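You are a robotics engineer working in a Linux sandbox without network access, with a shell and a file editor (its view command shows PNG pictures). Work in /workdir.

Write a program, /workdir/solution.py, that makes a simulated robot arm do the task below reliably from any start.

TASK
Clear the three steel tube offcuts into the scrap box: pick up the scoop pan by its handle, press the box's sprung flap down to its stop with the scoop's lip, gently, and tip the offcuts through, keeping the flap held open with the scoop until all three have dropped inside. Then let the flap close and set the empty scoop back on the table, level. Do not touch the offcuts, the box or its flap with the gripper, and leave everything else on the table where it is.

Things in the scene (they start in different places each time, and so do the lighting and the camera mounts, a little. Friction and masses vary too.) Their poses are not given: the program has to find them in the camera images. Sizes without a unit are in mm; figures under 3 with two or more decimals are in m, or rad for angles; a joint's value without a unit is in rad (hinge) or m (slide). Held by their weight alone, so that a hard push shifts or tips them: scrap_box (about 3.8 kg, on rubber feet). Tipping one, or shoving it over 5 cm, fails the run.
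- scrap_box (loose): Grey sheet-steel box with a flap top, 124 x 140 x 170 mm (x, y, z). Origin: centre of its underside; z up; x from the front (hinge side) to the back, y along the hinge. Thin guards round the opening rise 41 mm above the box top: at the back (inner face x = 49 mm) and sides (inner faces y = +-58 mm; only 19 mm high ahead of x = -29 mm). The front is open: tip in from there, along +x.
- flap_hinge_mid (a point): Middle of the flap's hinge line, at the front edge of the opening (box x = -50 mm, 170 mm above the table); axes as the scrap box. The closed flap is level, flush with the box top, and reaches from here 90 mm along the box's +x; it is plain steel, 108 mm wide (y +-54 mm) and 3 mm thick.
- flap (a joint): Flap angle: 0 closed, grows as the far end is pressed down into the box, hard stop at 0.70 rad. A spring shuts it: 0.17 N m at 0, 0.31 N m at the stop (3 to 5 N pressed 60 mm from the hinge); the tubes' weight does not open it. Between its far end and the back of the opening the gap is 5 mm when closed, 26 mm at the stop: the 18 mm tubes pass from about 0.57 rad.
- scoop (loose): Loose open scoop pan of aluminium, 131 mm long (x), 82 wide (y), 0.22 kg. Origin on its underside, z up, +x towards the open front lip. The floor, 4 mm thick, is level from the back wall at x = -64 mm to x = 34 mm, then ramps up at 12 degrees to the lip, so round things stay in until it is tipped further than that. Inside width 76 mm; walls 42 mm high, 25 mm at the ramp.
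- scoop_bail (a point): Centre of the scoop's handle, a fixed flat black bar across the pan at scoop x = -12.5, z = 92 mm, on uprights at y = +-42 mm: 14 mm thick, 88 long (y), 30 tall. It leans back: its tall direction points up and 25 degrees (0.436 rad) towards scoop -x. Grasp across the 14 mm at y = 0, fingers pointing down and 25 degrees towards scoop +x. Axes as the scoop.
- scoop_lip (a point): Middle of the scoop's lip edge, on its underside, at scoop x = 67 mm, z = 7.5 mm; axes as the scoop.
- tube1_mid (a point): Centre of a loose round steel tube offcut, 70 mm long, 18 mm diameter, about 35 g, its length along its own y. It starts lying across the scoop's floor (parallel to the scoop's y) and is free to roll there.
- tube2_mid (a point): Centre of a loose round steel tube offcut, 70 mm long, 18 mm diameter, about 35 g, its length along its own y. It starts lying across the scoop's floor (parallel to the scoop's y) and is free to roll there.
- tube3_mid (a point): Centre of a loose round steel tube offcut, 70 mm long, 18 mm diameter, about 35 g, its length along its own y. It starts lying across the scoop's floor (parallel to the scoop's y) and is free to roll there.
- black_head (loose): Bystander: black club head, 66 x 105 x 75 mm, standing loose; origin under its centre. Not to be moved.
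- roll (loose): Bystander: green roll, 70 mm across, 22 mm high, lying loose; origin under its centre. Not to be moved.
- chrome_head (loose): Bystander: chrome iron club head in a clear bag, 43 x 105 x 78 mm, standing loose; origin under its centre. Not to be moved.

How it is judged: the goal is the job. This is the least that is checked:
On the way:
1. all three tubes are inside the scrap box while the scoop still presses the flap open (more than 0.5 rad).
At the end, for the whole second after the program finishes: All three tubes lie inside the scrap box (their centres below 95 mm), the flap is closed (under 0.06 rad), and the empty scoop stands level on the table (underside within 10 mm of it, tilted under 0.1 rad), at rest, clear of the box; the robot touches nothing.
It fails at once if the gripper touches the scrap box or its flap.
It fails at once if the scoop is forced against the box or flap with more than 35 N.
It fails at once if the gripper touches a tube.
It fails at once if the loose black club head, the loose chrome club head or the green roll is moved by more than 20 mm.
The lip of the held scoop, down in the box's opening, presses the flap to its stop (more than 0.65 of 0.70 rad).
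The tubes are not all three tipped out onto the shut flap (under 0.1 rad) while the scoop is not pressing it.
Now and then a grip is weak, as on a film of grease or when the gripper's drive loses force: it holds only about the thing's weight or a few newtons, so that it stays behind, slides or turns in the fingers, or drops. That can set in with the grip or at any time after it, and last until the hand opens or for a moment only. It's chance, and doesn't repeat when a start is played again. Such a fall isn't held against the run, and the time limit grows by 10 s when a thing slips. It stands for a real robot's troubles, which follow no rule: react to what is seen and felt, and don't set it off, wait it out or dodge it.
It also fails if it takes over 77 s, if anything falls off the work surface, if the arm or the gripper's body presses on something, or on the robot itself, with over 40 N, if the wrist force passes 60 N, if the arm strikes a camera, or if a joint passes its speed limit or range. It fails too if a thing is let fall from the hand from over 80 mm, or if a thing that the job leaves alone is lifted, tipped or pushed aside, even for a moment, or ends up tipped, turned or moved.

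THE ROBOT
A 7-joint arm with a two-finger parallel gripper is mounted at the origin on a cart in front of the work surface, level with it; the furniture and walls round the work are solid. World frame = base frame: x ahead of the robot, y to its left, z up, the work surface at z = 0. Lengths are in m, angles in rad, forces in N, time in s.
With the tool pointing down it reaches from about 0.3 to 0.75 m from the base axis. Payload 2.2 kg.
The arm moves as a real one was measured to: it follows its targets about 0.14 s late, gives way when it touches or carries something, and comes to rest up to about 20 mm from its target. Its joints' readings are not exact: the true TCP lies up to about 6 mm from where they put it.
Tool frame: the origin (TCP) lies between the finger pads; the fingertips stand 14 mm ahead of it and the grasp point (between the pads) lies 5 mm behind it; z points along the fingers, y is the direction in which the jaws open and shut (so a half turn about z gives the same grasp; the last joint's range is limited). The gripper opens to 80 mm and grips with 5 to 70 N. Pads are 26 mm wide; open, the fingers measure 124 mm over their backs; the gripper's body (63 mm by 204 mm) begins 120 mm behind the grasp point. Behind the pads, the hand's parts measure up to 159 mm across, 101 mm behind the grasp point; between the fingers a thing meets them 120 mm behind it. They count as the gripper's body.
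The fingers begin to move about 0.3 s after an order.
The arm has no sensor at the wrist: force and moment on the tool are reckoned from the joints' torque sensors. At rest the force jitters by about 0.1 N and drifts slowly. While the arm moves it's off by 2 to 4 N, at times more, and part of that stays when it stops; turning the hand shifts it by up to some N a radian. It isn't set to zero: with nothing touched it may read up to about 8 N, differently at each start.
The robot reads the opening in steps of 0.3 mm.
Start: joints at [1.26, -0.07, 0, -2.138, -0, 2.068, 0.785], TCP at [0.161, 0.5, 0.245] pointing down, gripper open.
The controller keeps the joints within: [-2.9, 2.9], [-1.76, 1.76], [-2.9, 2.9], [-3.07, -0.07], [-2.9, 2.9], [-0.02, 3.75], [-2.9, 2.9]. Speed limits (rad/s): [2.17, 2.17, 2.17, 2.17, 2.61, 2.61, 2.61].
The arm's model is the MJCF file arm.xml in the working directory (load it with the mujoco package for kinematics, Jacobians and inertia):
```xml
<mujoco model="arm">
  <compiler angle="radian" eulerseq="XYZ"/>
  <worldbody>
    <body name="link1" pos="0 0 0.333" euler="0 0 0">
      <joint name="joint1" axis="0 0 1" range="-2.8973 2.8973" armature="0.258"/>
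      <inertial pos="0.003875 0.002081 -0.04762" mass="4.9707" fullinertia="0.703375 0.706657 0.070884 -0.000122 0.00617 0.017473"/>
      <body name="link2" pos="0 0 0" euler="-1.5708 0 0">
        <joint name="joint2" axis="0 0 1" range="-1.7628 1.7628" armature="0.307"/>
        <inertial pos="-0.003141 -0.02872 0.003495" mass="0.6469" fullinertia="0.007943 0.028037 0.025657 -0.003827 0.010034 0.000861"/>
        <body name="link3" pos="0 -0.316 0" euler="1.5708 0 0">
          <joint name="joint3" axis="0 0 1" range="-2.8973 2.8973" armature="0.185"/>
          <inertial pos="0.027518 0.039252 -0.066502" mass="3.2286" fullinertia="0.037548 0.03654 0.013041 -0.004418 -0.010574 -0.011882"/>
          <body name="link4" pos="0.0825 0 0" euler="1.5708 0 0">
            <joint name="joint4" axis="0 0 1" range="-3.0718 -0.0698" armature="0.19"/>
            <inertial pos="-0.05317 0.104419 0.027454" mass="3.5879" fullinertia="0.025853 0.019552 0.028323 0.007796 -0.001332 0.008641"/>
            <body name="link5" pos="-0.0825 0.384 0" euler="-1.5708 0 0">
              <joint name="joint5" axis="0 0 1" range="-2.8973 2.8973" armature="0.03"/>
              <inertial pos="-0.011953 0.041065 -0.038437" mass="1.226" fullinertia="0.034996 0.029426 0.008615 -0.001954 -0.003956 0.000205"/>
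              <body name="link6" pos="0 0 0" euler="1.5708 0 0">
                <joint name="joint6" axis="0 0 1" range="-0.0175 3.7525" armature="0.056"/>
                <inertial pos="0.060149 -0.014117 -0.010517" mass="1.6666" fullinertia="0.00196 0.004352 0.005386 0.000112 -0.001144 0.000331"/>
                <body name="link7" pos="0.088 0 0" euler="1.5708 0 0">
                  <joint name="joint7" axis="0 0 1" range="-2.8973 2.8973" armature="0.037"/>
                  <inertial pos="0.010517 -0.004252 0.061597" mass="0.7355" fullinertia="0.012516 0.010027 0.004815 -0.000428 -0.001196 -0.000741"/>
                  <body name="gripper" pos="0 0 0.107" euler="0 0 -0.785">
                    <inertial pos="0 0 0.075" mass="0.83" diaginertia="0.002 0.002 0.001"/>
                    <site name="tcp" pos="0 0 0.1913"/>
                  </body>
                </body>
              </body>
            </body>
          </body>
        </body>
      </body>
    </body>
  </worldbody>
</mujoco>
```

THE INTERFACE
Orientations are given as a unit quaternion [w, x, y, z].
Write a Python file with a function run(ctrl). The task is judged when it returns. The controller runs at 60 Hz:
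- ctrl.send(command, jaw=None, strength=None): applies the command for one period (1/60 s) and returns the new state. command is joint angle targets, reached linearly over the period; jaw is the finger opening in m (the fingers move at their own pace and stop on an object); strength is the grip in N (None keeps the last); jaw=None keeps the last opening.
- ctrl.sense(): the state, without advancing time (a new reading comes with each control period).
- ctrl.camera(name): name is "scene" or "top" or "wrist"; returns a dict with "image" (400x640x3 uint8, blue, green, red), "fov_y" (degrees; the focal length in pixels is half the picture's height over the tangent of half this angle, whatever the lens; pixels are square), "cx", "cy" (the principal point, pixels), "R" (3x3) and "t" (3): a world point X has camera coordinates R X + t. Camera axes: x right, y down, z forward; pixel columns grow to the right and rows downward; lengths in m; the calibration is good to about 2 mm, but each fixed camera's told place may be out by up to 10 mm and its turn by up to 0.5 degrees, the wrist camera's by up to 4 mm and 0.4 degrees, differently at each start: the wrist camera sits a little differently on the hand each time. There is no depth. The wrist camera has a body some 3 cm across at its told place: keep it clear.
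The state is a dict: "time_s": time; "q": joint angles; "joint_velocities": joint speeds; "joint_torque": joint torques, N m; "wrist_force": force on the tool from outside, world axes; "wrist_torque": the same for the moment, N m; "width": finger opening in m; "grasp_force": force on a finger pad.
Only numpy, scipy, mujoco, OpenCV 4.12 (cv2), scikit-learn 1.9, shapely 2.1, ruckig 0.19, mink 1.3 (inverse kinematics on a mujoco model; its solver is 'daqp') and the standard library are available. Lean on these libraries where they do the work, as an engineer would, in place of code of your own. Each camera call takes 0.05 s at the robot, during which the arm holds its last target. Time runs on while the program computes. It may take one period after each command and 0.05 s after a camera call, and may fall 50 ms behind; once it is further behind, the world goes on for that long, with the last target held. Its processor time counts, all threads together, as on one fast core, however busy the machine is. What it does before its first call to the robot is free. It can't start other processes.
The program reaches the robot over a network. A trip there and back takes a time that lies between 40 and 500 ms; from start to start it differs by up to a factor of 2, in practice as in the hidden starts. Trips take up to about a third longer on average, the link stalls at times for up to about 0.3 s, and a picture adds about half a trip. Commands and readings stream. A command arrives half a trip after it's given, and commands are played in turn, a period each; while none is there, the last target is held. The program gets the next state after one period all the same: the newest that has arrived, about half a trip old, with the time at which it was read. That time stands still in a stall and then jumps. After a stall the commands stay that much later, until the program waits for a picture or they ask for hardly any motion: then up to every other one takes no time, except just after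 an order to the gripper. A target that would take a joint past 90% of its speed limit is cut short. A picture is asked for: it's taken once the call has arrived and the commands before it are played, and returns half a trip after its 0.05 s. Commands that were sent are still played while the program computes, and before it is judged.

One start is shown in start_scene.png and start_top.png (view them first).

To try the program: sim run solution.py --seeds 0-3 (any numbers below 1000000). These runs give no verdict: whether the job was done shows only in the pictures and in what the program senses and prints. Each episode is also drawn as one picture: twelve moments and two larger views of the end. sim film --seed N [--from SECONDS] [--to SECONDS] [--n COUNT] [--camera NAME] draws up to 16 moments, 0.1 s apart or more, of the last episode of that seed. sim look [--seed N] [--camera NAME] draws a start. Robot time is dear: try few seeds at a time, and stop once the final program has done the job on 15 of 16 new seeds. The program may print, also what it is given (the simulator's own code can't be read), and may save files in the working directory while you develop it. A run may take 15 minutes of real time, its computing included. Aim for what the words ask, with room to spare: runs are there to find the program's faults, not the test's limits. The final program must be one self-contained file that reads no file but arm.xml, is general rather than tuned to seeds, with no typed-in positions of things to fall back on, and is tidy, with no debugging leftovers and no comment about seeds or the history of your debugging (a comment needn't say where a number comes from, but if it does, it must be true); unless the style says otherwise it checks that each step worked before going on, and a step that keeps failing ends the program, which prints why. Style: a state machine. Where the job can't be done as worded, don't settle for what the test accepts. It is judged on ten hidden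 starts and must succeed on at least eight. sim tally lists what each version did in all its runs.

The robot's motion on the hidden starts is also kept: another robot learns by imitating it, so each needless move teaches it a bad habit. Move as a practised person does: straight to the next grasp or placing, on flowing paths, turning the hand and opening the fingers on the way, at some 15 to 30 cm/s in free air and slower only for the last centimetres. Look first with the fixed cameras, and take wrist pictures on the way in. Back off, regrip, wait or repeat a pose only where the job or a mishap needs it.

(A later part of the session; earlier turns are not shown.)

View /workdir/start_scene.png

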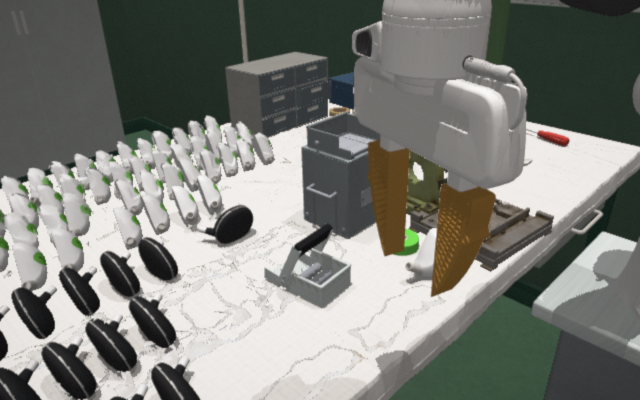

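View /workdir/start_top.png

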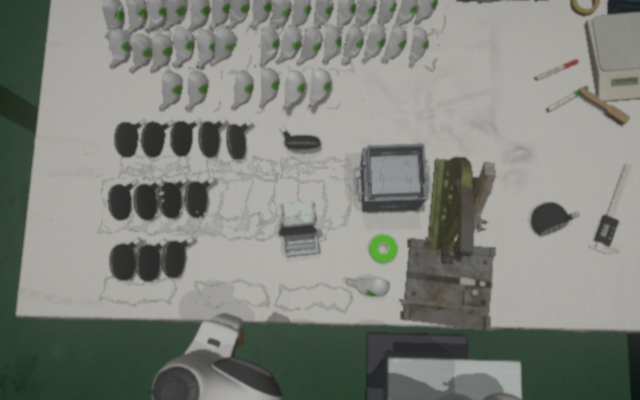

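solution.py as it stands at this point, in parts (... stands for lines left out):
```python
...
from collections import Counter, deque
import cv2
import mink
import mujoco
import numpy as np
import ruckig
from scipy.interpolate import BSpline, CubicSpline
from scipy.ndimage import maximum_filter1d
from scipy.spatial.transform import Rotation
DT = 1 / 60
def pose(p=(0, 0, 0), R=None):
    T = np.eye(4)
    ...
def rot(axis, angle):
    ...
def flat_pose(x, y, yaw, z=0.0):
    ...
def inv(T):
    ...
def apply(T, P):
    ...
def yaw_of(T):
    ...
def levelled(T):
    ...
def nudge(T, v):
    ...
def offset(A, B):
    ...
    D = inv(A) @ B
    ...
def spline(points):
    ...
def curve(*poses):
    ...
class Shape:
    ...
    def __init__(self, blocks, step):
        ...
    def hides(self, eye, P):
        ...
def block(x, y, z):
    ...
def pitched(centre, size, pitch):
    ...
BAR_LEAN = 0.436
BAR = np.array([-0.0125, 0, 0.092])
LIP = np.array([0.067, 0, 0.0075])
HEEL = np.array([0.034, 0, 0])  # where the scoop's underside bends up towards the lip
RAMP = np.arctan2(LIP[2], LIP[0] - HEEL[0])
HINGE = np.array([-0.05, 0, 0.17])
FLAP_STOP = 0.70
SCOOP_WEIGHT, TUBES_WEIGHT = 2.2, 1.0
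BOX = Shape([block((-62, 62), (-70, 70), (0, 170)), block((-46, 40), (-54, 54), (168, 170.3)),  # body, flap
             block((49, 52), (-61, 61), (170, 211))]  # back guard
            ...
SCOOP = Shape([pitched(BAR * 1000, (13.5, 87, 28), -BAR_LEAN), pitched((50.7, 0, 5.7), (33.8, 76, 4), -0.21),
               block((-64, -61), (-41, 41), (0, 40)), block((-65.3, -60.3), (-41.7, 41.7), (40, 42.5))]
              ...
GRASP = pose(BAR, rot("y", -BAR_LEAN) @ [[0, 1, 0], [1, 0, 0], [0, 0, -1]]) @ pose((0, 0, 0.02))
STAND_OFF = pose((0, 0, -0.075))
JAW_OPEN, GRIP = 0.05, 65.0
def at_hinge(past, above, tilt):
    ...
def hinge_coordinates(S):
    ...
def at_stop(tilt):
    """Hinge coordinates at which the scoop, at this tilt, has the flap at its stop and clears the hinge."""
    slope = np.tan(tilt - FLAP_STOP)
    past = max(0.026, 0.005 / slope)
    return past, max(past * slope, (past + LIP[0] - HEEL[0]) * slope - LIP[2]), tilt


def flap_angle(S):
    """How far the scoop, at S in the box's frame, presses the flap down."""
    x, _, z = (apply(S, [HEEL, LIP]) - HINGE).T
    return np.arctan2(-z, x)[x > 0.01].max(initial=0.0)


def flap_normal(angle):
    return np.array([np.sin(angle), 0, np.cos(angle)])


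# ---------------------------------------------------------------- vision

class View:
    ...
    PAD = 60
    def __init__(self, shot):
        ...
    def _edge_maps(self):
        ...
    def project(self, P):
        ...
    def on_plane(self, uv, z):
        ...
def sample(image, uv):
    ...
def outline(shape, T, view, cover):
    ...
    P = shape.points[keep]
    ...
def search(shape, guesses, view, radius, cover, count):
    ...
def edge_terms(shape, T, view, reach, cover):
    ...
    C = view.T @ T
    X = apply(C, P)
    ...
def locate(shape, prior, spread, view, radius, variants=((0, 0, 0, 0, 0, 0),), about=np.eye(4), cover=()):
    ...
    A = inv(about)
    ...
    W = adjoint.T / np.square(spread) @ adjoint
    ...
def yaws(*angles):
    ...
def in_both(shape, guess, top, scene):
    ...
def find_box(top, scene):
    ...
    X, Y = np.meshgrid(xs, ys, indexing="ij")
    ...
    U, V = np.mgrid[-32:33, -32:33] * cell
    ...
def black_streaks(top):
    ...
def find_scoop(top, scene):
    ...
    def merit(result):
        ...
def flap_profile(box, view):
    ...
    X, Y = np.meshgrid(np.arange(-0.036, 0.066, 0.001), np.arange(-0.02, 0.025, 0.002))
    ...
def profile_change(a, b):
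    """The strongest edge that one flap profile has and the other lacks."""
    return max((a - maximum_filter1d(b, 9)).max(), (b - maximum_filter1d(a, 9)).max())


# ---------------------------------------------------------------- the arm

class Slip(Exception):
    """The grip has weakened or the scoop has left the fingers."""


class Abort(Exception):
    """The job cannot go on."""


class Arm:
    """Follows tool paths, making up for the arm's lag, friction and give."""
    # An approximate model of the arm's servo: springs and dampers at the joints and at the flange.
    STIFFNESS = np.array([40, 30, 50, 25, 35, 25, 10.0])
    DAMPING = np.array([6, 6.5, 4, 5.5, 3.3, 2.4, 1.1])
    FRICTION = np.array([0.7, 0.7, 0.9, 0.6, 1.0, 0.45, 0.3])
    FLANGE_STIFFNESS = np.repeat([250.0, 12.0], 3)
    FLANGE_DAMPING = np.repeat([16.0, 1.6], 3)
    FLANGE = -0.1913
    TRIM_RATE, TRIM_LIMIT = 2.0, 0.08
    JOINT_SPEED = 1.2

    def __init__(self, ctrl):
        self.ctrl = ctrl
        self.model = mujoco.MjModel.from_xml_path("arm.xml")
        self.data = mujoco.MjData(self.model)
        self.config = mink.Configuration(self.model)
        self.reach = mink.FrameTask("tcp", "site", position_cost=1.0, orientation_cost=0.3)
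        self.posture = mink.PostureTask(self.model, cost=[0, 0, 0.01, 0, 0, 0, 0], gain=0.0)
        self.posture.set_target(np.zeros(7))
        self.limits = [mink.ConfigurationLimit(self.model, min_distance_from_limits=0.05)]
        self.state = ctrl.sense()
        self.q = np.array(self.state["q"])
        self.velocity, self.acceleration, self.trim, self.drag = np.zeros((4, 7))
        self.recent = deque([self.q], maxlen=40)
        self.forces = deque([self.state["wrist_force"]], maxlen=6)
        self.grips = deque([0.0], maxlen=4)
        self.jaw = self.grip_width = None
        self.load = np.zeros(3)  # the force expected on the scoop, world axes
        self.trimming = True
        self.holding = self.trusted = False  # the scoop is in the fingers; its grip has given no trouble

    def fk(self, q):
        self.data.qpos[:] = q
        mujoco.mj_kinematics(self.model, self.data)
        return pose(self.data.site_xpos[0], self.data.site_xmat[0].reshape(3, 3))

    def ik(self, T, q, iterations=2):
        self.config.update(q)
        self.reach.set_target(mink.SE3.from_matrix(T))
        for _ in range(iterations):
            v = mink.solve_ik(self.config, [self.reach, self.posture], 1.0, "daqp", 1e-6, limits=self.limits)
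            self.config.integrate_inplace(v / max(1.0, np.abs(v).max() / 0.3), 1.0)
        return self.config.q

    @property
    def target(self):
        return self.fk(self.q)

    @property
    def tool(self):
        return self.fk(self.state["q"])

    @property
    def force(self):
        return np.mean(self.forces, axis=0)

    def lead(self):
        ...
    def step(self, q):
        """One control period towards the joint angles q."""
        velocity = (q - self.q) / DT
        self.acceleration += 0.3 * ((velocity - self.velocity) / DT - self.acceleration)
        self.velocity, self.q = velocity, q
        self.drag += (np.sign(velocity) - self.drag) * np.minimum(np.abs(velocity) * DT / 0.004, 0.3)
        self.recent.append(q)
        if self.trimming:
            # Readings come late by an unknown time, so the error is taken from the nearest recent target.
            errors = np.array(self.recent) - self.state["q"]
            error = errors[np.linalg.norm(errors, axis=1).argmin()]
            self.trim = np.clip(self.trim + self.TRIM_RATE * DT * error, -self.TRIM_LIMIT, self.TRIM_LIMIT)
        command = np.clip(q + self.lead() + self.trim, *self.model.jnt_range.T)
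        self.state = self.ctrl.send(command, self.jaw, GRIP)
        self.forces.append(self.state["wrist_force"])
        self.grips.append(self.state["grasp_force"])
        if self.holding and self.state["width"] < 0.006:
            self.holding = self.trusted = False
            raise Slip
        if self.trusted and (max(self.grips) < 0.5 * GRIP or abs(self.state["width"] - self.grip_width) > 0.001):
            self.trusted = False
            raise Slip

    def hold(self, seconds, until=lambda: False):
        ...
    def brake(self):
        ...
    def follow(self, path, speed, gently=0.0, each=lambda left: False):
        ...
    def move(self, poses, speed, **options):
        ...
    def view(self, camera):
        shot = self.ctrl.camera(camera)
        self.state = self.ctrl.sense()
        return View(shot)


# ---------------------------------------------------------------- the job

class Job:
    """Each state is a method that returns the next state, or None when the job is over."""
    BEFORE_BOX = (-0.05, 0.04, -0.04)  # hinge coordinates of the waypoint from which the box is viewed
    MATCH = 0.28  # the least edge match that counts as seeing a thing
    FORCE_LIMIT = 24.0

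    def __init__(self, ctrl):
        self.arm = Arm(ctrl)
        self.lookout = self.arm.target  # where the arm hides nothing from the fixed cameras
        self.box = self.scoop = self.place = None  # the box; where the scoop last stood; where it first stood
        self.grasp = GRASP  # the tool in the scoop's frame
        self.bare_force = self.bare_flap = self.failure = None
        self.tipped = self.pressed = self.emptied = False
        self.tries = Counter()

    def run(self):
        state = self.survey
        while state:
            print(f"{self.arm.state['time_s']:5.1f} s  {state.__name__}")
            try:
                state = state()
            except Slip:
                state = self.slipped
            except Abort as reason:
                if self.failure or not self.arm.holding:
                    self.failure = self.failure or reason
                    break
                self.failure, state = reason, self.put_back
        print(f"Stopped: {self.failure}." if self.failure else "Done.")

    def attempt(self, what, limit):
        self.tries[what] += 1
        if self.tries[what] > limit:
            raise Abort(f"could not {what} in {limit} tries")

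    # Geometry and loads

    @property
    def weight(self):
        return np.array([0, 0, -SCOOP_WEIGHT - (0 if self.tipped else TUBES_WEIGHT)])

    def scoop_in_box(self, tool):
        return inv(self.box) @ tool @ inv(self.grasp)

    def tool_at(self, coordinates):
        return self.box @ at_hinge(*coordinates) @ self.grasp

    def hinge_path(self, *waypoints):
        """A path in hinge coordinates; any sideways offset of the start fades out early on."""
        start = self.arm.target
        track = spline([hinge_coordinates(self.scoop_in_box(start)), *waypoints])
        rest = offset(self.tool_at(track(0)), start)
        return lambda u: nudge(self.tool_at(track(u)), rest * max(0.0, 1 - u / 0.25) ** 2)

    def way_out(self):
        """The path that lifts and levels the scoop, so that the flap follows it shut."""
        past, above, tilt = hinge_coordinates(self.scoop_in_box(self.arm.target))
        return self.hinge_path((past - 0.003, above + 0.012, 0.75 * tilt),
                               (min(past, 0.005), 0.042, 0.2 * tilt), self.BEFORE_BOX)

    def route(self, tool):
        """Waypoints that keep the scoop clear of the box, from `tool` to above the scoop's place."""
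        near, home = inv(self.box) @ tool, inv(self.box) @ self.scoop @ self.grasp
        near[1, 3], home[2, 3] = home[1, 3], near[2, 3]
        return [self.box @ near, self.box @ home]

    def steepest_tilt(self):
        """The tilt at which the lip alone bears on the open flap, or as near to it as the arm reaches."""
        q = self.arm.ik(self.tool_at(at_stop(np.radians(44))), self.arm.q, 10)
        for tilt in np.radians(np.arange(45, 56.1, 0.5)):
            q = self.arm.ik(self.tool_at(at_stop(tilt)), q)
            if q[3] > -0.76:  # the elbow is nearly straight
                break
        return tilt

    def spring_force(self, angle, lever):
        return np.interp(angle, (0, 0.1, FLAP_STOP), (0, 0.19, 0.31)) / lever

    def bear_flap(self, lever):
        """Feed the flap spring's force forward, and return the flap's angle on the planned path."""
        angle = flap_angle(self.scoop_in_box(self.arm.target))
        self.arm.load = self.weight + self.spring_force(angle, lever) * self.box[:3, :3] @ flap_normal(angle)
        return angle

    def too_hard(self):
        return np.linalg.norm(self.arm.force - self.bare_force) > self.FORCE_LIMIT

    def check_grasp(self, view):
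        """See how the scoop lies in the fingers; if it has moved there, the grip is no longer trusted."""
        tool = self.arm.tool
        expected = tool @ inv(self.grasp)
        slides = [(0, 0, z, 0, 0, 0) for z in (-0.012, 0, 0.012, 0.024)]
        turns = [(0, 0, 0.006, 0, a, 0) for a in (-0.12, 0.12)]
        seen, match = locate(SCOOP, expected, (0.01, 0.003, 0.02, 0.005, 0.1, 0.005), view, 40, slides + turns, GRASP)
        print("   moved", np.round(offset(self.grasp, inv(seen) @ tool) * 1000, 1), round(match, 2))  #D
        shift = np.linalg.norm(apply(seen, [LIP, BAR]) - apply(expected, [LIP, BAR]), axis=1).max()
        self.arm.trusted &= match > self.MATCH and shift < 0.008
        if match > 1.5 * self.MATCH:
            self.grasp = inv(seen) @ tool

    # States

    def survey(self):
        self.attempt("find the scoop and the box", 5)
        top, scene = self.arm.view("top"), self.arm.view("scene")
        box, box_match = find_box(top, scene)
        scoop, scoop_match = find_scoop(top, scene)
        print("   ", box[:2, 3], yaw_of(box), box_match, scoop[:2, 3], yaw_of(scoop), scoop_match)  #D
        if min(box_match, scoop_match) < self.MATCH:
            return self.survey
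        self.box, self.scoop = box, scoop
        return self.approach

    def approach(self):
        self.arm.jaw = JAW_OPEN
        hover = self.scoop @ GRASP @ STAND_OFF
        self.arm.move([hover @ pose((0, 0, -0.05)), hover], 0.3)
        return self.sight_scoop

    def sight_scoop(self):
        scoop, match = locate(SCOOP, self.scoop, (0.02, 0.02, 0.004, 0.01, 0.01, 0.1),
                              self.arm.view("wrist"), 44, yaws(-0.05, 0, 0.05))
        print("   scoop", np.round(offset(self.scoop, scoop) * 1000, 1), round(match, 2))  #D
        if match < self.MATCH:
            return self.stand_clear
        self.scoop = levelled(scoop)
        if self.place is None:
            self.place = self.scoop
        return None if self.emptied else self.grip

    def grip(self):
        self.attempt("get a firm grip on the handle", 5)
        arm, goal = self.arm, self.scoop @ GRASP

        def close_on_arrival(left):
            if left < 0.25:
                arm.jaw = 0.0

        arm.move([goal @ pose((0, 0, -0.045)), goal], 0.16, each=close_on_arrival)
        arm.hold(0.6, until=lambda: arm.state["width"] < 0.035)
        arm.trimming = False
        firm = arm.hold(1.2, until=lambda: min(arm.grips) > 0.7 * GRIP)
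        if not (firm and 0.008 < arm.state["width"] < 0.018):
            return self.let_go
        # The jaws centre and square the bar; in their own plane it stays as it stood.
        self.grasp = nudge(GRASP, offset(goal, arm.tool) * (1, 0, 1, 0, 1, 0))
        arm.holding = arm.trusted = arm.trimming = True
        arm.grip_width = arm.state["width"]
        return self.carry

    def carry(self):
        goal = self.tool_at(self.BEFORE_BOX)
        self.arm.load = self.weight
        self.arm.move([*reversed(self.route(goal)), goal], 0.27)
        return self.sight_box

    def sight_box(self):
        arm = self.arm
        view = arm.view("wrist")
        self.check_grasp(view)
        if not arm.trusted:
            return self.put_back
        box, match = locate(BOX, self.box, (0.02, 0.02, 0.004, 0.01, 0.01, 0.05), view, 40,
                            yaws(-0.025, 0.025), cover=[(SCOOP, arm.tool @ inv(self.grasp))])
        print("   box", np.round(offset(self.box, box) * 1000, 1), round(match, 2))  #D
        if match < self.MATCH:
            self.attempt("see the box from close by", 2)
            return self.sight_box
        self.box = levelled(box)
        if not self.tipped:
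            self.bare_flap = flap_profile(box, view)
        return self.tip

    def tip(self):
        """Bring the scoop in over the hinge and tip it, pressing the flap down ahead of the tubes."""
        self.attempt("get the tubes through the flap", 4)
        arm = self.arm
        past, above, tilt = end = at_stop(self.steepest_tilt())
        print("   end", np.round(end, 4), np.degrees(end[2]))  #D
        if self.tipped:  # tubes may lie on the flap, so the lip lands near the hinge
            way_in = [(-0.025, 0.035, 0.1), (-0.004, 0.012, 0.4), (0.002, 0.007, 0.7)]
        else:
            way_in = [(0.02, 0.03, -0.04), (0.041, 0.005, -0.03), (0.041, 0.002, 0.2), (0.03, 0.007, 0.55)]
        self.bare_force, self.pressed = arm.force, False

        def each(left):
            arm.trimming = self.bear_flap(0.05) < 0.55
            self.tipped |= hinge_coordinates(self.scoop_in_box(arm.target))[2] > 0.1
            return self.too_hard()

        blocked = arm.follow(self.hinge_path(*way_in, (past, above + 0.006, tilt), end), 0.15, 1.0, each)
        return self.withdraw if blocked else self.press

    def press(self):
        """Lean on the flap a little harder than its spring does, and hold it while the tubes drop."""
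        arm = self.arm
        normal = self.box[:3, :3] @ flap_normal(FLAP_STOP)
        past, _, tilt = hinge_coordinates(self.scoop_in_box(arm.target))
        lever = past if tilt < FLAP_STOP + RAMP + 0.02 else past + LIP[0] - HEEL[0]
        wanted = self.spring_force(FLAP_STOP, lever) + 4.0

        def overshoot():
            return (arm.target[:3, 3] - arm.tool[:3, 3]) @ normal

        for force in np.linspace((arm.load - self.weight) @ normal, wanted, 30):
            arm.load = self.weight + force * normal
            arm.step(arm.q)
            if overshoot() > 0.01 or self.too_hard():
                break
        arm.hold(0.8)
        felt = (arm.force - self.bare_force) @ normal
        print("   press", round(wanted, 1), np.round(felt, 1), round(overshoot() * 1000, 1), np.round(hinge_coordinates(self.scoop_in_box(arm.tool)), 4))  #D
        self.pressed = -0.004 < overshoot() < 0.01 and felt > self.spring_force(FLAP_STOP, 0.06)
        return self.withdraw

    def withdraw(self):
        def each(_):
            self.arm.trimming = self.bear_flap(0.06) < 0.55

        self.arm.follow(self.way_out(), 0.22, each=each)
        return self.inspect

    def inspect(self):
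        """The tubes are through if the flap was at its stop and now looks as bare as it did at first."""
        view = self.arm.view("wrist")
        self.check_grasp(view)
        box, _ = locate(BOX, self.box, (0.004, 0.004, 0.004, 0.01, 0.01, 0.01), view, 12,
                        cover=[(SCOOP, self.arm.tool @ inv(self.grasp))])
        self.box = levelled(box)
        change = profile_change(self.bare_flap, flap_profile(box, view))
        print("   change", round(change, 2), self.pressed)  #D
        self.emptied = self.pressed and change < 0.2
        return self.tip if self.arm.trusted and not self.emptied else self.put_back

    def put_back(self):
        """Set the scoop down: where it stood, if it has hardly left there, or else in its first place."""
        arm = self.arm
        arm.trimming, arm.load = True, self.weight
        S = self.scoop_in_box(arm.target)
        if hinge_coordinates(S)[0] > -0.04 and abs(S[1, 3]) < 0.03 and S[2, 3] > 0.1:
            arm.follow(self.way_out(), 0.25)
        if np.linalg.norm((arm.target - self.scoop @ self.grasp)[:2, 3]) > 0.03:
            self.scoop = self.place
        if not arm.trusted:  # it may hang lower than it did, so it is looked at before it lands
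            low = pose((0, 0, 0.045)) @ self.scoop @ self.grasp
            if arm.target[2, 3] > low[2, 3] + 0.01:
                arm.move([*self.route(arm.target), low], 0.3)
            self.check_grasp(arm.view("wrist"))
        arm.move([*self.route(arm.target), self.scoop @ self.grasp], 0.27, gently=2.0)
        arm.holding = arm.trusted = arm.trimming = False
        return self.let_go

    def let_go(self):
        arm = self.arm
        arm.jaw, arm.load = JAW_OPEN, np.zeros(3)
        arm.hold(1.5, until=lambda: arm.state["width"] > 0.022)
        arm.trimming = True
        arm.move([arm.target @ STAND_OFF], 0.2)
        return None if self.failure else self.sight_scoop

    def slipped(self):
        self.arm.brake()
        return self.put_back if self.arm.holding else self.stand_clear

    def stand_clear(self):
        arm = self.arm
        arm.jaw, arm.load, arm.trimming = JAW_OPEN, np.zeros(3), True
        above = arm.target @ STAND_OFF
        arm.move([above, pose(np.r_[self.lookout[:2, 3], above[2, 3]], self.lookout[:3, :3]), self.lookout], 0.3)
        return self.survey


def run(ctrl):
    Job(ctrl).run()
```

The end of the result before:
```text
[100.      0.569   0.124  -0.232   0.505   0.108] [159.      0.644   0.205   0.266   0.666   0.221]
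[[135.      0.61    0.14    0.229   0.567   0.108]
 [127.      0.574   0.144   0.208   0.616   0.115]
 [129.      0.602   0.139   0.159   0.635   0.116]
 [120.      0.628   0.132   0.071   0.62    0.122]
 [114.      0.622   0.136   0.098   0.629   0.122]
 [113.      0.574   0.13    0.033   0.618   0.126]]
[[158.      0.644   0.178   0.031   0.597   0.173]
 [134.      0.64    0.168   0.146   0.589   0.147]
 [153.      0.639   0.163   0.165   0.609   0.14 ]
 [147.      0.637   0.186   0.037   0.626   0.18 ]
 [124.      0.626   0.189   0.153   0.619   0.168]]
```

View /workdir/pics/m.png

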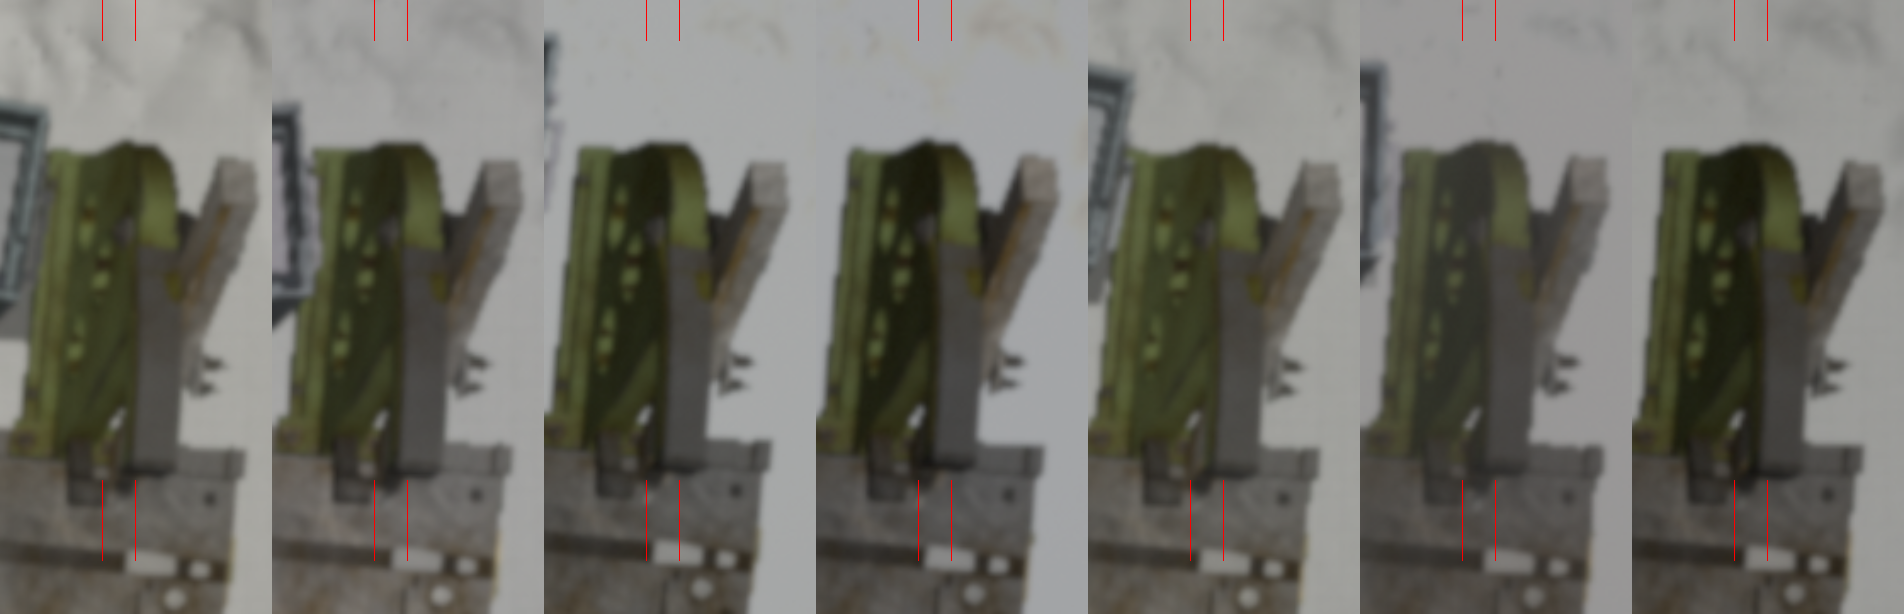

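```bash
cd /workdir; cat > dev/ed.py <<'E'
s=open('/workdir/solution.py').read()
def rep(a,b):
    global s
    assert s.count(a)==1,(s.count(a),a)
    s=s.replace(a,b)
def between(a,b,new):
    global s
    i=s.index(a); j=s.index(b,i); s=s[:i]+new+s[j:]
def save(): open('/workdir/solution.py','w').write(s)
E
python - <<'E'
exec(open('dev/ed.py').read())
rep("past = max(0.026, 0.005 / slope)","past = np.clip(0.0045 / slope, 0.026, 0.03)")
rep("has the flap at its stop and clears the hinge.","has the flap at its stop.")
between('class Job:','def run(ctrl)','''class Job:
    """Each state is a method that returns the next state, or None when the job is over."""
    BEFORE_BOX = (-0.05, 0.04, -0.04)  # hinge coordinates of the waypoint from which the box is viewed
    ASIDE = 0.015  # that waypoint lies this far towards the side that the scoop comes from
    FAR_MATCH, NEAR_MATCH = 0.3, 0.36  # the least edge match that counts, in the fixed and wrist cameras
    FORCE_LIMIT, LAG_LIMIT = 26.0, 0.02  # beyond these the scoop is taken to be blocked

    def __init__(self, ctrl):
        self.arm = Arm(ctrl)
        self.lookout = self.arm.target  # where the arm hides nothing from the fixed cameras
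        self.box = self.scoop = self.place = None  # the box; where the scoop last stood; where it first stood
        self.grasp = GRASP  # the tool in the scoop's frame
        self.bare_force = self.bare_flap = self.failure = None
        self.tipped = self.pressed = self.emptied = self.fell_loaded = False
        self.tries = Counter()

    def run(self):
        state = self.survey
        while state:
            print(f"{self.arm.state['time_s']:5.1f} s  {state.__name__}")
            try:
                state = state()
            except Slip:
                state = self.slipped
            except Abort as reason:
                state = self.put_back if self.arm.holding and not self.failure else None
                self.failure = self.failure or reason
        if self.failure:
            print(f"Stopped: {self.failure}.")
        elif self.fell_loaded:
            print("Finished, but the scoop fell with tubes in it: any that it spilled are not in the box.")
        else:
            print("Done.")

    def attempt(self, what, limit):
        self.tries[what] += 1
        if self.tries[what] > limit:
            raise Abort(f"could not {what} in {limit} tries")

    # Paths

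    def scoop_in_box(self, tool):
        return inv(self.box) @ tool @ inv(self.grasp)

    def tool_at(self, coordinates):
        """The tool's pose for hinge coordinates. The scoop is centred by the time its lip is at the guards."""
        side = np.sign(apply(inv(self.box), self.place[:3, 3])[1])
        out = np.clip((-0.01 - coordinates[0]) / 0.04, 0, 1)
        return self.box @ pose((0, side * self.ASIDE * out ** 2, 0)) @ at_hinge(*coordinates) @ self.grasp

    def hinge_path(self, *waypoints):
        """A path in hinge coordinates; any sideways offset of the start fades out early on."""
        start = self.arm.target
        track = spline([hinge_coordinates(self.scoop_in_box(start)), *waypoints])
        rest = offset(self.tool_at(track(0)), start)
        return lambda u: nudge(self.tool_at(track(u)), rest * max(0.0, 1 - u / 0.25) ** 2)

    def way_out(self):
        """The path that lifts and levels the scoop, so that the flap follows it shut."""
        past, above, tilt = hinge_coordinates(self.scoop_in_box(self.arm.target))
        return self.hinge_path((past - 0.003, above + 0.012, 0.7 * tilt),
                               (min(past, 0.005), 0.042, 0.2 * tilt), self.BEFORE_BOX)

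    def route(self, tool):
        """Waypoints that keep the scoop clear of the box, from `tool` to above where the scoop stands."""
        near, home = inv(self.box) @ tool, inv(self.box) @ self.scoop @ self.grasp
        near[1, 3], home[2, 3] = home[1, 3], near[2, 3]
        return [self.box @ near, self.box @ home]

    def above_its_stand(self):
        return np.linalg.norm((self.arm.target - self.scoop @ self.grasp)[:2, 3]) < 0.03

    def steepest_tilt(self):
        """The tilt at which the lip's edge alone bears on the open flap, or as near as the arm reaches."""
        q = self.arm.ik(self.tool_at(at_stop(np.radians(42))), self.arm.q, 10)
        for tilt in np.radians(np.arange(42.5, 55.1, 0.5)):
            q = self.arm.ik(self.tool_at(at_stop(tilt)), q)
            if q[3] > (-0.76 if tilt > 0.8 else -0.66):  # the elbow is nearly straight
                break
        return tilt

    # Forces and checks

    @property
    def weight(self):
        return np.array([0, 0, -SCOOP_WEIGHT - (0 if self.tipped else TUBES_WEIGHT)])

    def bear_flap(self):
        """Feed the flap spring's force forward, and let the arm give way near the flap's stop."""
        angle = flap_angle(self.scoop_in_box(self.arm.target))
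        self.arm.load = self.weight + spring_force(angle, 0.05) * self.box[:3, :3] @ flap_normal(angle)
        self.arm.trimming = angle < 0.55

    def blocked(self):
        return np.linalg.norm(self.arm.force - self.bare_force) > self.FORCE_LIMIT or self.arm.off_path > self.LAG_LIMIT

    def check_grasp(self, view):
        """See how the scoop lies in the fingers; if it has moved there, the grip is no longer trusted."""
        tool = self.arm.tool
        expected = tool @ inv(self.grasp)
        slides = [(0, 0, z, 0, 0, 0) for z in (-0.012, 0, 0.012, 0.024)]
        turns = [(0, 0, 0.006, 0, a, 0) for a in (-0.12, 0.12)]
        seen, match = locate(SCOOP, expected, (0.01, 0.003, 0.02, 0.005, 0.1, 0.005), view, 40, slides + turns, GRASP)
        print("   moved", np.round(offset(self.grasp, inv(seen) @ tool) * 1000, 1), round(match, 2))  #D
        shift = np.linalg.norm(apply(seen, [LIP, BAR]) - apply(expected, [LIP, BAR]), axis=1).max()
        self.arm.trusted &= match > self.NEAR_MATCH and shift < 0.008
        if match > self.NEAR_MATCH:
            self.grasp = inv(seen) @ tool

    # States

    def survey(self):
        """Find the box and the scoop with the fixed cameras."""
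        self.attempt("find the box and the scoop standing on the table", 4)
        top, scene = self.arm.view("top"), self.arm.view("scene")
        box, box_match = find_box(top, scene)
        scoop, scoop_match = find_scoop(top, scene)
        print("   ", box[:2, 3], yaw_of(box), box_match, scoop_match)  #D
        if min(box_match, scoop_match) < self.FAR_MATCH:
            return self.survey
        self.scoop = scoop
        if self.place is None:
            self.box = box
        return self.approach

    def approach(self):
        self.arm.jaw = JAW_OPEN
        hover = self.scoop @ GRASP @ STAND_OFF
        self.arm.move([hover @ pose((0, 0, -0.05)), hover], 0.3)
        return self.sight_scoop

    def sight_scoop(self):
        """Find the scoop standing level below the open hand."""
        scoop, match = locate(SCOOP, self.scoop, (0.02, 0.02, 0.004, 0.01, 0.01, 0.1),
                              self.arm.view("wrist"), 44, yaws(-0.12, -0.06, 0, 0.06, 0.12))
        print("   scoop", np.round(offset(self.scoop, scoop) * 1000, 1), round(match, 2))  #D
        if match < self.NEAR_MATCH:
            return self.stand_clear
        scoop = levelled(scoop)
        if self.place is None:  # the fixed cameras err alike for the scoop and the box
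            self.place, self.box = scoop, pose(scoop[:3, 3] - self.scoop[:3, 3]) @ self.box
        self.scoop = scoop
        clear = np.abs(apply(inv(self.box) @ scoop, SCOOP.points)[:, :2]).max(1).min() > 0.11
        return None if self.emptied and clear else self.grip

    def grip(self):
        self.attempt("get a firm grip on the handle", 4)
        arm, goal = self.arm, self.scoop @ GRASP

        def close_on_arrival(left):
            if left < 0.3:
                arm.jaw = 0.0

        arm.move([goal @ pose((0, 0, -0.045)), goal], 0.16, each=close_on_arrival)
        arm.hold(0.6, until=lambda: arm.state["width"] < 0.035)
        arm.trimming = False
        firm = arm.hold(1.2, until=lambda: min(arm.grips) > 0.7 * GRIP)
        if not (firm and 0.008 < arm.state["width"] < 0.018):
            return self.let_go
        # The jaws centre and square the bar; in their own plane it stays as it stood.
        self.grasp = nudge(GRASP, offset(goal, arm.tool) * (1, 0, 1, 0, 1, 0))
        arm.holding = arm.trusted = arm.trimming = True
        arm.grip_width = arm.state["width"]
        return self.carry

    def carry(self):
        goal = self.tool_at(self.BEFORE_BOX)
        self.arm.load = self.weight
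        self.arm.move([*reversed(self.route(goal)), goal], 0.27)
        return self.put_back if self.emptied else self.sight_box

    def sight_box(self):
        """Measure the held scoop and the box in one picture, so that the camera's errors cancel."""
        arm = self.arm
        view = arm.view("wrist")
        self.check_grasp(view)
        if not arm.trusted:
            return self.put_back
        box, match = locate(BOX, self.box, (0.02, 0.02, 0.004, 0.01, 0.01, 0.05), view, 40,
                            yaws(-0.025, 0.025), cover=[(SCOOP, arm.tool @ inv(self.grasp))])
        print("   box", np.round(offset(self.box, box) * 1000, 1), round(match, 2))  #D
        if match < self.NEAR_MATCH:
            self.attempt("see the box from close by", 2)
            return self.sight_box
        self.box = levelled(box)
        if not self.tipped:
            self.bare_flap = flap_profile(box, view)
        return self.tip

    def tip(self):
        """Bring the scoop in over the hinge and tip it, pressing the flap down ahead of the tubes."""
        self.attempt("press the flap to its stop and get the tubes through", 4)
        arm = self.arm
        past, above, tilt = end = at_stop(self.steepest_tilt())
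        print("   end", np.round(end, 4), np.degrees(end[2]))  #D
        if self.tipped:  # tubes may lie on the flap, so the lip lands near the hinge
            way_in = [(-0.025, 0.035, 0.1), (-0.004, 0.012, 0.4), (0.002, 0.007, 0.65)]
        else:
            way_in = [(0.02, 0.03, -0.04), (0.041, 0.004, -0.03), (0.041, 0.001, 0.2), (0.03, 0.006, 0.55)]
        self.bare_force, self.pressed = arm.force, False

        def each(_):
            self.bear_flap()
            self.tipped |= hinge_coordinates(self.scoop_in_box(arm.target))[2] > 0.1
            return self.blocked()

        stopped = arm.follow(self.hinge_path(*way_in, (past, above + 0.005, tilt - 0.02), end), 0.15, 1.0, each)
        return self.withdraw if stopped else self.press

    def press(self):
        """Lean on the flap a little harder than its spring pushes back, and hold it while the tubes drop."""
        arm = self.arm
        normal = self.box[:3, :3] @ flap_normal(FLAP_STOP)
        past, _, tilt = hinge_coordinates(self.scoop_in_box(arm.target))
        on_edge = tilt > FLAP_STOP + RAMP - 0.02
        wanted = spring_force(FLAP_STOP, past + (LIP[0] - HEEL[0]) * on_edge) + 4.5

        def overshoot():
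            return (arm.target[:3, 3] - arm.tool[:3, 3]) @ normal

        for force in np.linspace((arm.load - self.weight) @ normal, wanted, 30):
            arm.load = self.weight + force * normal
            arm.step(arm.q)
            if overshoot() > 0.01 or self.blocked():
                break
        arm.hold(0.8)
        felt = (arm.force - self.bare_force) @ normal
        print("   press", round(wanted, 1), np.round(felt, 1), round(overshoot() * 1000, 1), np.round(hinge_coordinates(self.scoop_in_box(arm.tool)), 4))  #D
        # Short of the stop something is in the way; far past it the scoop is sliding in the fingers.
        arm.trusted &= overshoot() < 0.01
        self.pressed = arm.trusted and overshoot() > -0.002 and felt > spring_force(FLAP_STOP, 0.06)
        return self.withdraw

    def withdraw(self):
        self.arm.follow(self.way_out(), 0.22, each=lambda _: self.bear_flap())
        return self.inspect

    def inspect(self):
        """The tubes are through if the flap was at its stop and now looks as bare and shut as at first."""
        view = self.arm.view("wrist")
        self.check_grasp(view)
        box, match = locate(BOX, self.box, (0.004, 0.004, 0.004, 0.01, 0.01, 0.01), view, 12,
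                            cover=[(SCOOP, self.arm.tool @ inv(self.grasp))])
        if match > self.NEAR_MATCH:
            self.box = levelled(box)
        change = profile_change(self.bare_flap, flap_profile(box, view))
        print("   change", round(change, 2), self.pressed)  #D
        self.emptied = self.pressed and change < 0.2
        return self.tip if self.arm.trusted and not self.emptied else self.put_back

    def put_back(self):
        """Set the scoop down: where it stood, if it has hardly left there, or else in its first place."""
        arm = self.arm
        arm.trimming, arm.load = True, self.weight
        S = self.scoop_in_box(arm.target)
        if hinge_coordinates(S)[0] > -0.04 and abs(S[1, 3]) < 0.03 and S[2, 3] > 0.1:
            arm.follow(self.way_out(), 0.25)
        if not self.above_its_stand():
            self.scoop = self.place
        if not arm.trusted:  # it may hang lower than it did, so it is looked at before it lands
            low = pose((0, 0, 0.045)) @ self.scoop @ self.grasp
            if arm.target[2, 3] > low[2, 3] + 0.01:
                arm.move([*self.route(arm.target), low], 0.3)
            self.check_grasp(arm.view("wrist"))
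        arm.move([*self.route(arm.target), self.scoop @ self.grasp], 0.27, gently=2.0)
        arm.holding = arm.trusted = arm.trimming = False
        return self.let_go

    def let_go(self):
        arm = self.arm
        arm.jaw, arm.load = JAW_OPEN, np.zeros(3)
        if not arm.hold(2.0, until=lambda: arm.state["width"] > 0.02):
            raise Abort("the gripper does not open")
        arm.trimming = True
        arm.move([arm.target @ STAND_OFF], 0.2)
        return None if self.failure else self.sight_scoop

    def slipped(self):
        """A scoop that is still in the fingers is set down and taken afresh; a lost one is looked for."""
        arm = self.arm
        arm.brake()
        if arm.holding:
            return self.put_back
        arm.jaw, arm.load, arm.trimming = JAW_OPEN, np.zeros(3), True
        height = (arm.target - self.scoop @ self.grasp)[2, 3]
        self.fell_loaded |= height > 0.08 and not self.pressed
        if not self.above_its_stand() or height > 0.12:
            return self.stand_clear
        arm.move([self.scoop @ GRASP @ STAND_OFF], 0.15)
        return self.sight_scoop

    def stand_clear(self):
        """Take the arm out of the fixed cameras' view."""
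        above = self.arm.target @ STAND_OFF
        turn = pose((*self.lookout[:2, 3], max(above[2, 3], self.lookout[2, 3])), self.lookout[:3, :3])
        self.arm.move([above, turn, self.lookout], 0.3)
        return self.survey


''')
rep('''def flap_normal''','''def spring_force(angle, lever):
    """The flap spring's force at a distance from the hinge, eased in from the first touch."""
    return np.interp(angle, (0, 0.1, FLAP_STOP), (0, 0.19, 0.31)) / lever


def flap_normal''')
between("        if self.trimming:\n","        command =","""        if self.trimming:
            error = self.due - self.state["q"]
            self.trim = np.clip(self.trim + self.TRIM_RATE * DT * error, -self.TRIM_LIMIT, self.TRIM_LIMIT)
""")
rep('''    @property
    def force(self):''','''    @property
    def due(self):
        """The joint target that the reading belongs to: the nearest recent one, as the delay is unknown."""
        return self.recent[np.linalg.norm(np.array(self.recent) - self.state["q"], axis=1).argmin()]

    @property
    def off_path(self):
        return np.linalg.norm((self.fk(self.due) - self.tool)[:3, 3])

    @property
    def force(self):''')
rep("maxlen=40","maxlen=48")
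save()
E
cat > dev/kin.py <<'E'
import sys; sys.path.insert(0,'.')
from solution import *
import solution
solution.print=lambda *a:None
rng=np.random.default_rng(0)
class C:
    def __init__(s): s.s=dict(q=np.array([1.26,-.07,0,-2.138,0,2.068,.785]),wrist_force=np.zeros(3),width=.0116,grasp_force=65,time_s=0); s.log=[]
    def sense(s): return s.s
    def send(s,q,j,f): s.s['q']=s.job.arm.q.copy(); s.log.append((s.st,s.job.arm.q.copy(),q)); return s.s
def sd(P,c,h):
    d=np.abs(P-c)-h; return (np.linalg.norm(np.maximum(d,0),axis=1)+np.minimum(d.max(1),0)).min()
hand=np.array([[x,y,z] for x in(-.032,.032) for y in np.linspace(-.102,.102,9) for z in(-.125,-.2)]+[[x,y*(.009+.025*t),.014-.11*t] for x in(-.013,.013) for y in(-1,1) for t in np.linspace(0,1,6)])
for box in [(.645,.2,.25),(.645,.18,.03),(.645,.13,-.25),(.57,.13,.25),(.57,.205,-.25),(.57,.205,.25),(.61,.17,0)]:
  for sc in [(.555,.39,-.35),(.555,.39,.35),(.44,.39,-.35),(.44,.44,.38)]:
    c=C(); j=Job(c); c.job=j; j.box=flat_pose(*box); j.scoop=j.place=flat_pose(*sc)
    for st in('approach','grip','carry','tip','withdraw','put_back'):
        c.st=st; getattr(j,st)()
        if st=='tip': tilt=hinge_coordinates(j.scoop_in_box(j.arm.target))[2]
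    Q=np.array([l[1] for l in c.log]); cm=np.array([l[2] for l in c.log]); db=dm=dh=1
    for st,q,_ in c.log[::3]:
        if st in('approach',): continue
        T=j.arm.fk(q); P=apply(T@inv(j.grasp),SCOOP.points[::4]); H=apply(T,hand)
        Pb=apply(inv(j.box),P); Hb=apply(inv(j.box),H)
        if st in('carry','put_back'): db=min(db,sd(Pb,[0,0,.085],[.062,.095,.085]),sd(Pb,[.012,0,.19],[.041,.061,.021]))
        dh=min(dh,sd(Hb,[0,0,.085],[.062,.095,.085]),sd(Hb,[.012,0,.19],[.041,.061,.021]))
        dm=min(dm,sd(np.vstack([P,H]),[.49,0,.16],[.11,.047,.16]))
    print(box,sc,'tilt %.1f q4 %.2f v %.2f vcmd %.2f box %.0f hand-box %.0f mach %.0f'%(np.degrees(tilt),Q[:,3].max(),np.abs(np.diff(Q,axis=0)).max()*60,np.abs(np.diff(cm,axis=0)).max()*60,db*1000,dh*1000,dm*1000),np.round(np.minimum(Q.min(0)-j.arm.model.jnt_range[:,0],j.arm.model.jnt_range[:,1]-Q.max(0)),1))
E
OPENBLAS_NUM_THREADS=1 python dev/kin.py
```

```text
(0.645, 0.2, 0.25) (0.555, 0.39, -0.35) tilt 44.0 q4 -0.63 v 1.12 vcmd 1.75 box 33 hand-box 3 mach 62 [1.6 0.8 2.9 0.5 2.2 1.1 2.1]
(0.645, 0.2, 0.25) (0.555, 0.39, 0.35) tilt 44.0 q4 -0.63 v 1.12 vcmd 1.75 box 32 hand-box 3 mach 62 [1.6 0.8 2.9 0.5 2.3 0.8 2.1]
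(0.645, 0.2, 0.25) (0.44, 0.39, -0.35) tilt 44.0 q4 -0.63 v 1.13 vcmd 1.75 box 40 hand-box 3 mach 62 [1.6 0.8 2.9 0.5 2.1 1.1 1.9]
(0.645, 0.2, 0.25) (0.44, 0.44, 0.38) tilt 44.0 q4 -0.63 v 1.12 vcmd 1.75 box 40 hand-box 3 mach 62 [1.6 0.8 2.9 0.5 2.1 0.8 2.1]
(0.645, 0.18, 0.03) (0.555, 0.39, -0.35) tilt 45.5 q4 -0.58 v 1.12 vcmd 1.65 box 37 hand-box 2 mach 85 [1.6 0.8 2.9 0.5 2.2 1.1 2.1]
(0.645, 0.18, 0.03) (0.555, 0.39, 0.35) tilt 45.5 q4 -0.58 v 1.12 vcmd 1.65 box 35 hand-box 2 mach 85 [1.6 0.8 2.9 0.5 2.3 0.8 2.1]
(0.645, 0.18, 0.03) (0.44, 0.39, -0.35) tilt 45.5 q4 -0.58 v 1.12 vcmd 1.65 box 40 hand-box 2 mach 85 [1.6 0.8 2.9 0.5 2.1 1.1 1.9]
(0.645, 0.18, 0.03) (0.44, 0.44, 0.38) tilt 45.5 q4 -0.58 v 1.12 vcmd 1.65 box 40 hand-box 2 mach 85 [1.6 0.8 2.9 0.5 2.1 0.8 2.1]
(0.645, 0.13, -0.25) (0.555, 0.39, -0.35) tilt 48.0 q4 -0.71 v 1.11 vcmd 1.39 box 40 hand-box 1 mach 47 [1.6 0.9 2.9 0.6 2.2 1.2 2.1]
(0.645, 0.13, -0.25) (0.555, 0.39, 0.35) tilt 48.0 q4 -0.71 v 1.11 vcmd 1.39 box 39 hand-box 1 mach 47 [1.6 0.9 2.9 0.6 2.3 0.8 2.1]
(0.645, 0.13, -0.25) (0.44, 0.39, -0.35) tilt 48.0 q4 -0.71 v 1.11 vcmd 1.39 box 40 hand-box 1 mach 47 [1.6 0.9 2.9 0.6 2.1 1.2 1.9]
(0.645, 0.13, -0.25) (0.44, 0.44, 0.38) tilt 48.0 q4 -0.71 v 1.11 vcmd 1.39 box 40 hand-box 1 mach 47 [1.6 0.9 2.9 0.6 2.1 0.8 2.1]
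(0.57, 0.13, 0.25) (0.555, 0.39, -0.35) tilt 55.0 q4 -0.98 v 1.07 vcmd 1.89 box 32 hand-box -1 mach 2 [1.6 1.  2.9 0.3 2.2 1.1 2.1]
(0.57, 0.13, 0.25) (0.555, 0.39, 0.35) tilt 55.0 q4 -0.98 v 1.07 vcmd 1.89 box 31 hand-box -1 mach 2 [1.6 1.  2.9 0.3 2.3 0.8 2.1]
(0.57, 0.13, 0.25) (0.44, 0.39, -0.35) tilt 55.0 q4 -0.98 v 1.07 vcmd 1.89 box 38 hand-box -1 mach 2 [1.6 1.  2.9 0.3 2.1 1.1 1.9]
(0.57, 0.13, 0.25) (0.44, 0.44, 0.38) tilt 55.0 q4 -0.98 v 1.07 vcmd 1.89 box 38 hand-box -1 mach 2 [1.6 1.  2.9 0.3 2.1 0.8 2.1]
(0.57, 0.205, -0.25) (0.555, 0.39, -0.35) tilt 55.0 q4 -1.03 v 1.05 vcmd 1.45 box 23 hand-box -1 mach 108 [1.6 1.  2.9 0.6 2.2 1.2 2.1]
(0.57, 0.205, -0.25) (0.555, 0.39, 0.35) tilt 55.0 q4 -1.03 v 1.05 vcmd 1.45 box 24 hand-box -1 mach 108 [1.6 1.  2.9 0.6 2.3 0.8 2.1]
(0.57, 0.205, -0.25) (0.44, 0.39, -0.35) tilt 55.0 q4 -1.03 v 1.05 vcmd 1.45 box 31 hand-box -1 mach 108 [1.6 1.  2.9 0.6 2.1 1.2 1.9]
(0.57, 0.205, -0.25) (0.44, 0.44, 0.38) tilt 55.0 q4 -1.03 v 1.05 vcmd 1.45 box 40 hand-box -1 mach 108 [1.6 1.  2.9 0.6 2.1 0.8 2.1]
(0.57, 0.205, 0.25) (0.555, 0.39, -0.35) tilt 54.5 q4 -0.74 v 1.10 vcmd 1.87 box 16 hand-box -0 mach 75 [1.6 0.9 2.9 0.3 2.2 1.1 2.1]
(0.57, 0.205, 0.25) (0.555, 0.39, 0.35) tilt 54.5 q4 -0.74 v 1.10 vcmd 1.87 box 20 hand-box -0 mach 75 [1.6 0.9 2.9 0.3 2.3 0.8 2.1]
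(0.57, 0.205, 0.25) (0.44, 0.39, -0.35) tilt 54.5 q4 -0.74 v 1.10 vcmd 1.87 box 37 hand-box -0 mach 75 [1.6 0.9 2.9 0.3 2.1 1.1 1.9]
(0.57, 0.205, 0.25) (0.44, 0.44, 0.38) tilt 54.5 q4 -0.74 v 1.10 vcmd 1.87 box 37 hand-box -0 mach 75 [1.6 0.9 2.9 0.3 2.1 0.8 2.1]
(0.61, 0.17, 0) (0.555, 0.39, -0.35) tilt 51.0 q4 -0.73 v 1.10 vcmd 1.62 box 35 hand-box 1 mach 78 [1.6 0.9 2.9 0.5 2.2 1.1 2.1]
(0.61, 0.17, 0) (0.555, 0.39, 0.35) tilt 51.0 q4 -0.73 v 1.10 vcmd 1.62 box 34 hand-box 1 mach 78 [1.6 0.9 2.9 0.5 2.3 0.8 2.1]
(0.61, 0.17, 0) (0.44, 0.39, -0.35) tilt 51.0 q4 -0.73 v 1.10 vcmd 1.62 box 40 hand-box 1 mach 78 [1.6 0.9 2.9 0.5 2.1 1.1 1.9]
(0.61, 0.17, 0) (0.44, 0.44, 0.38) tilt 51.0 q4 -0.73 v 1.10 vcmd 1.62 box 40 hand-box 1 mach 78 [1.6 0.9 2.9 0.5 2.1 0.8 2.1]
```

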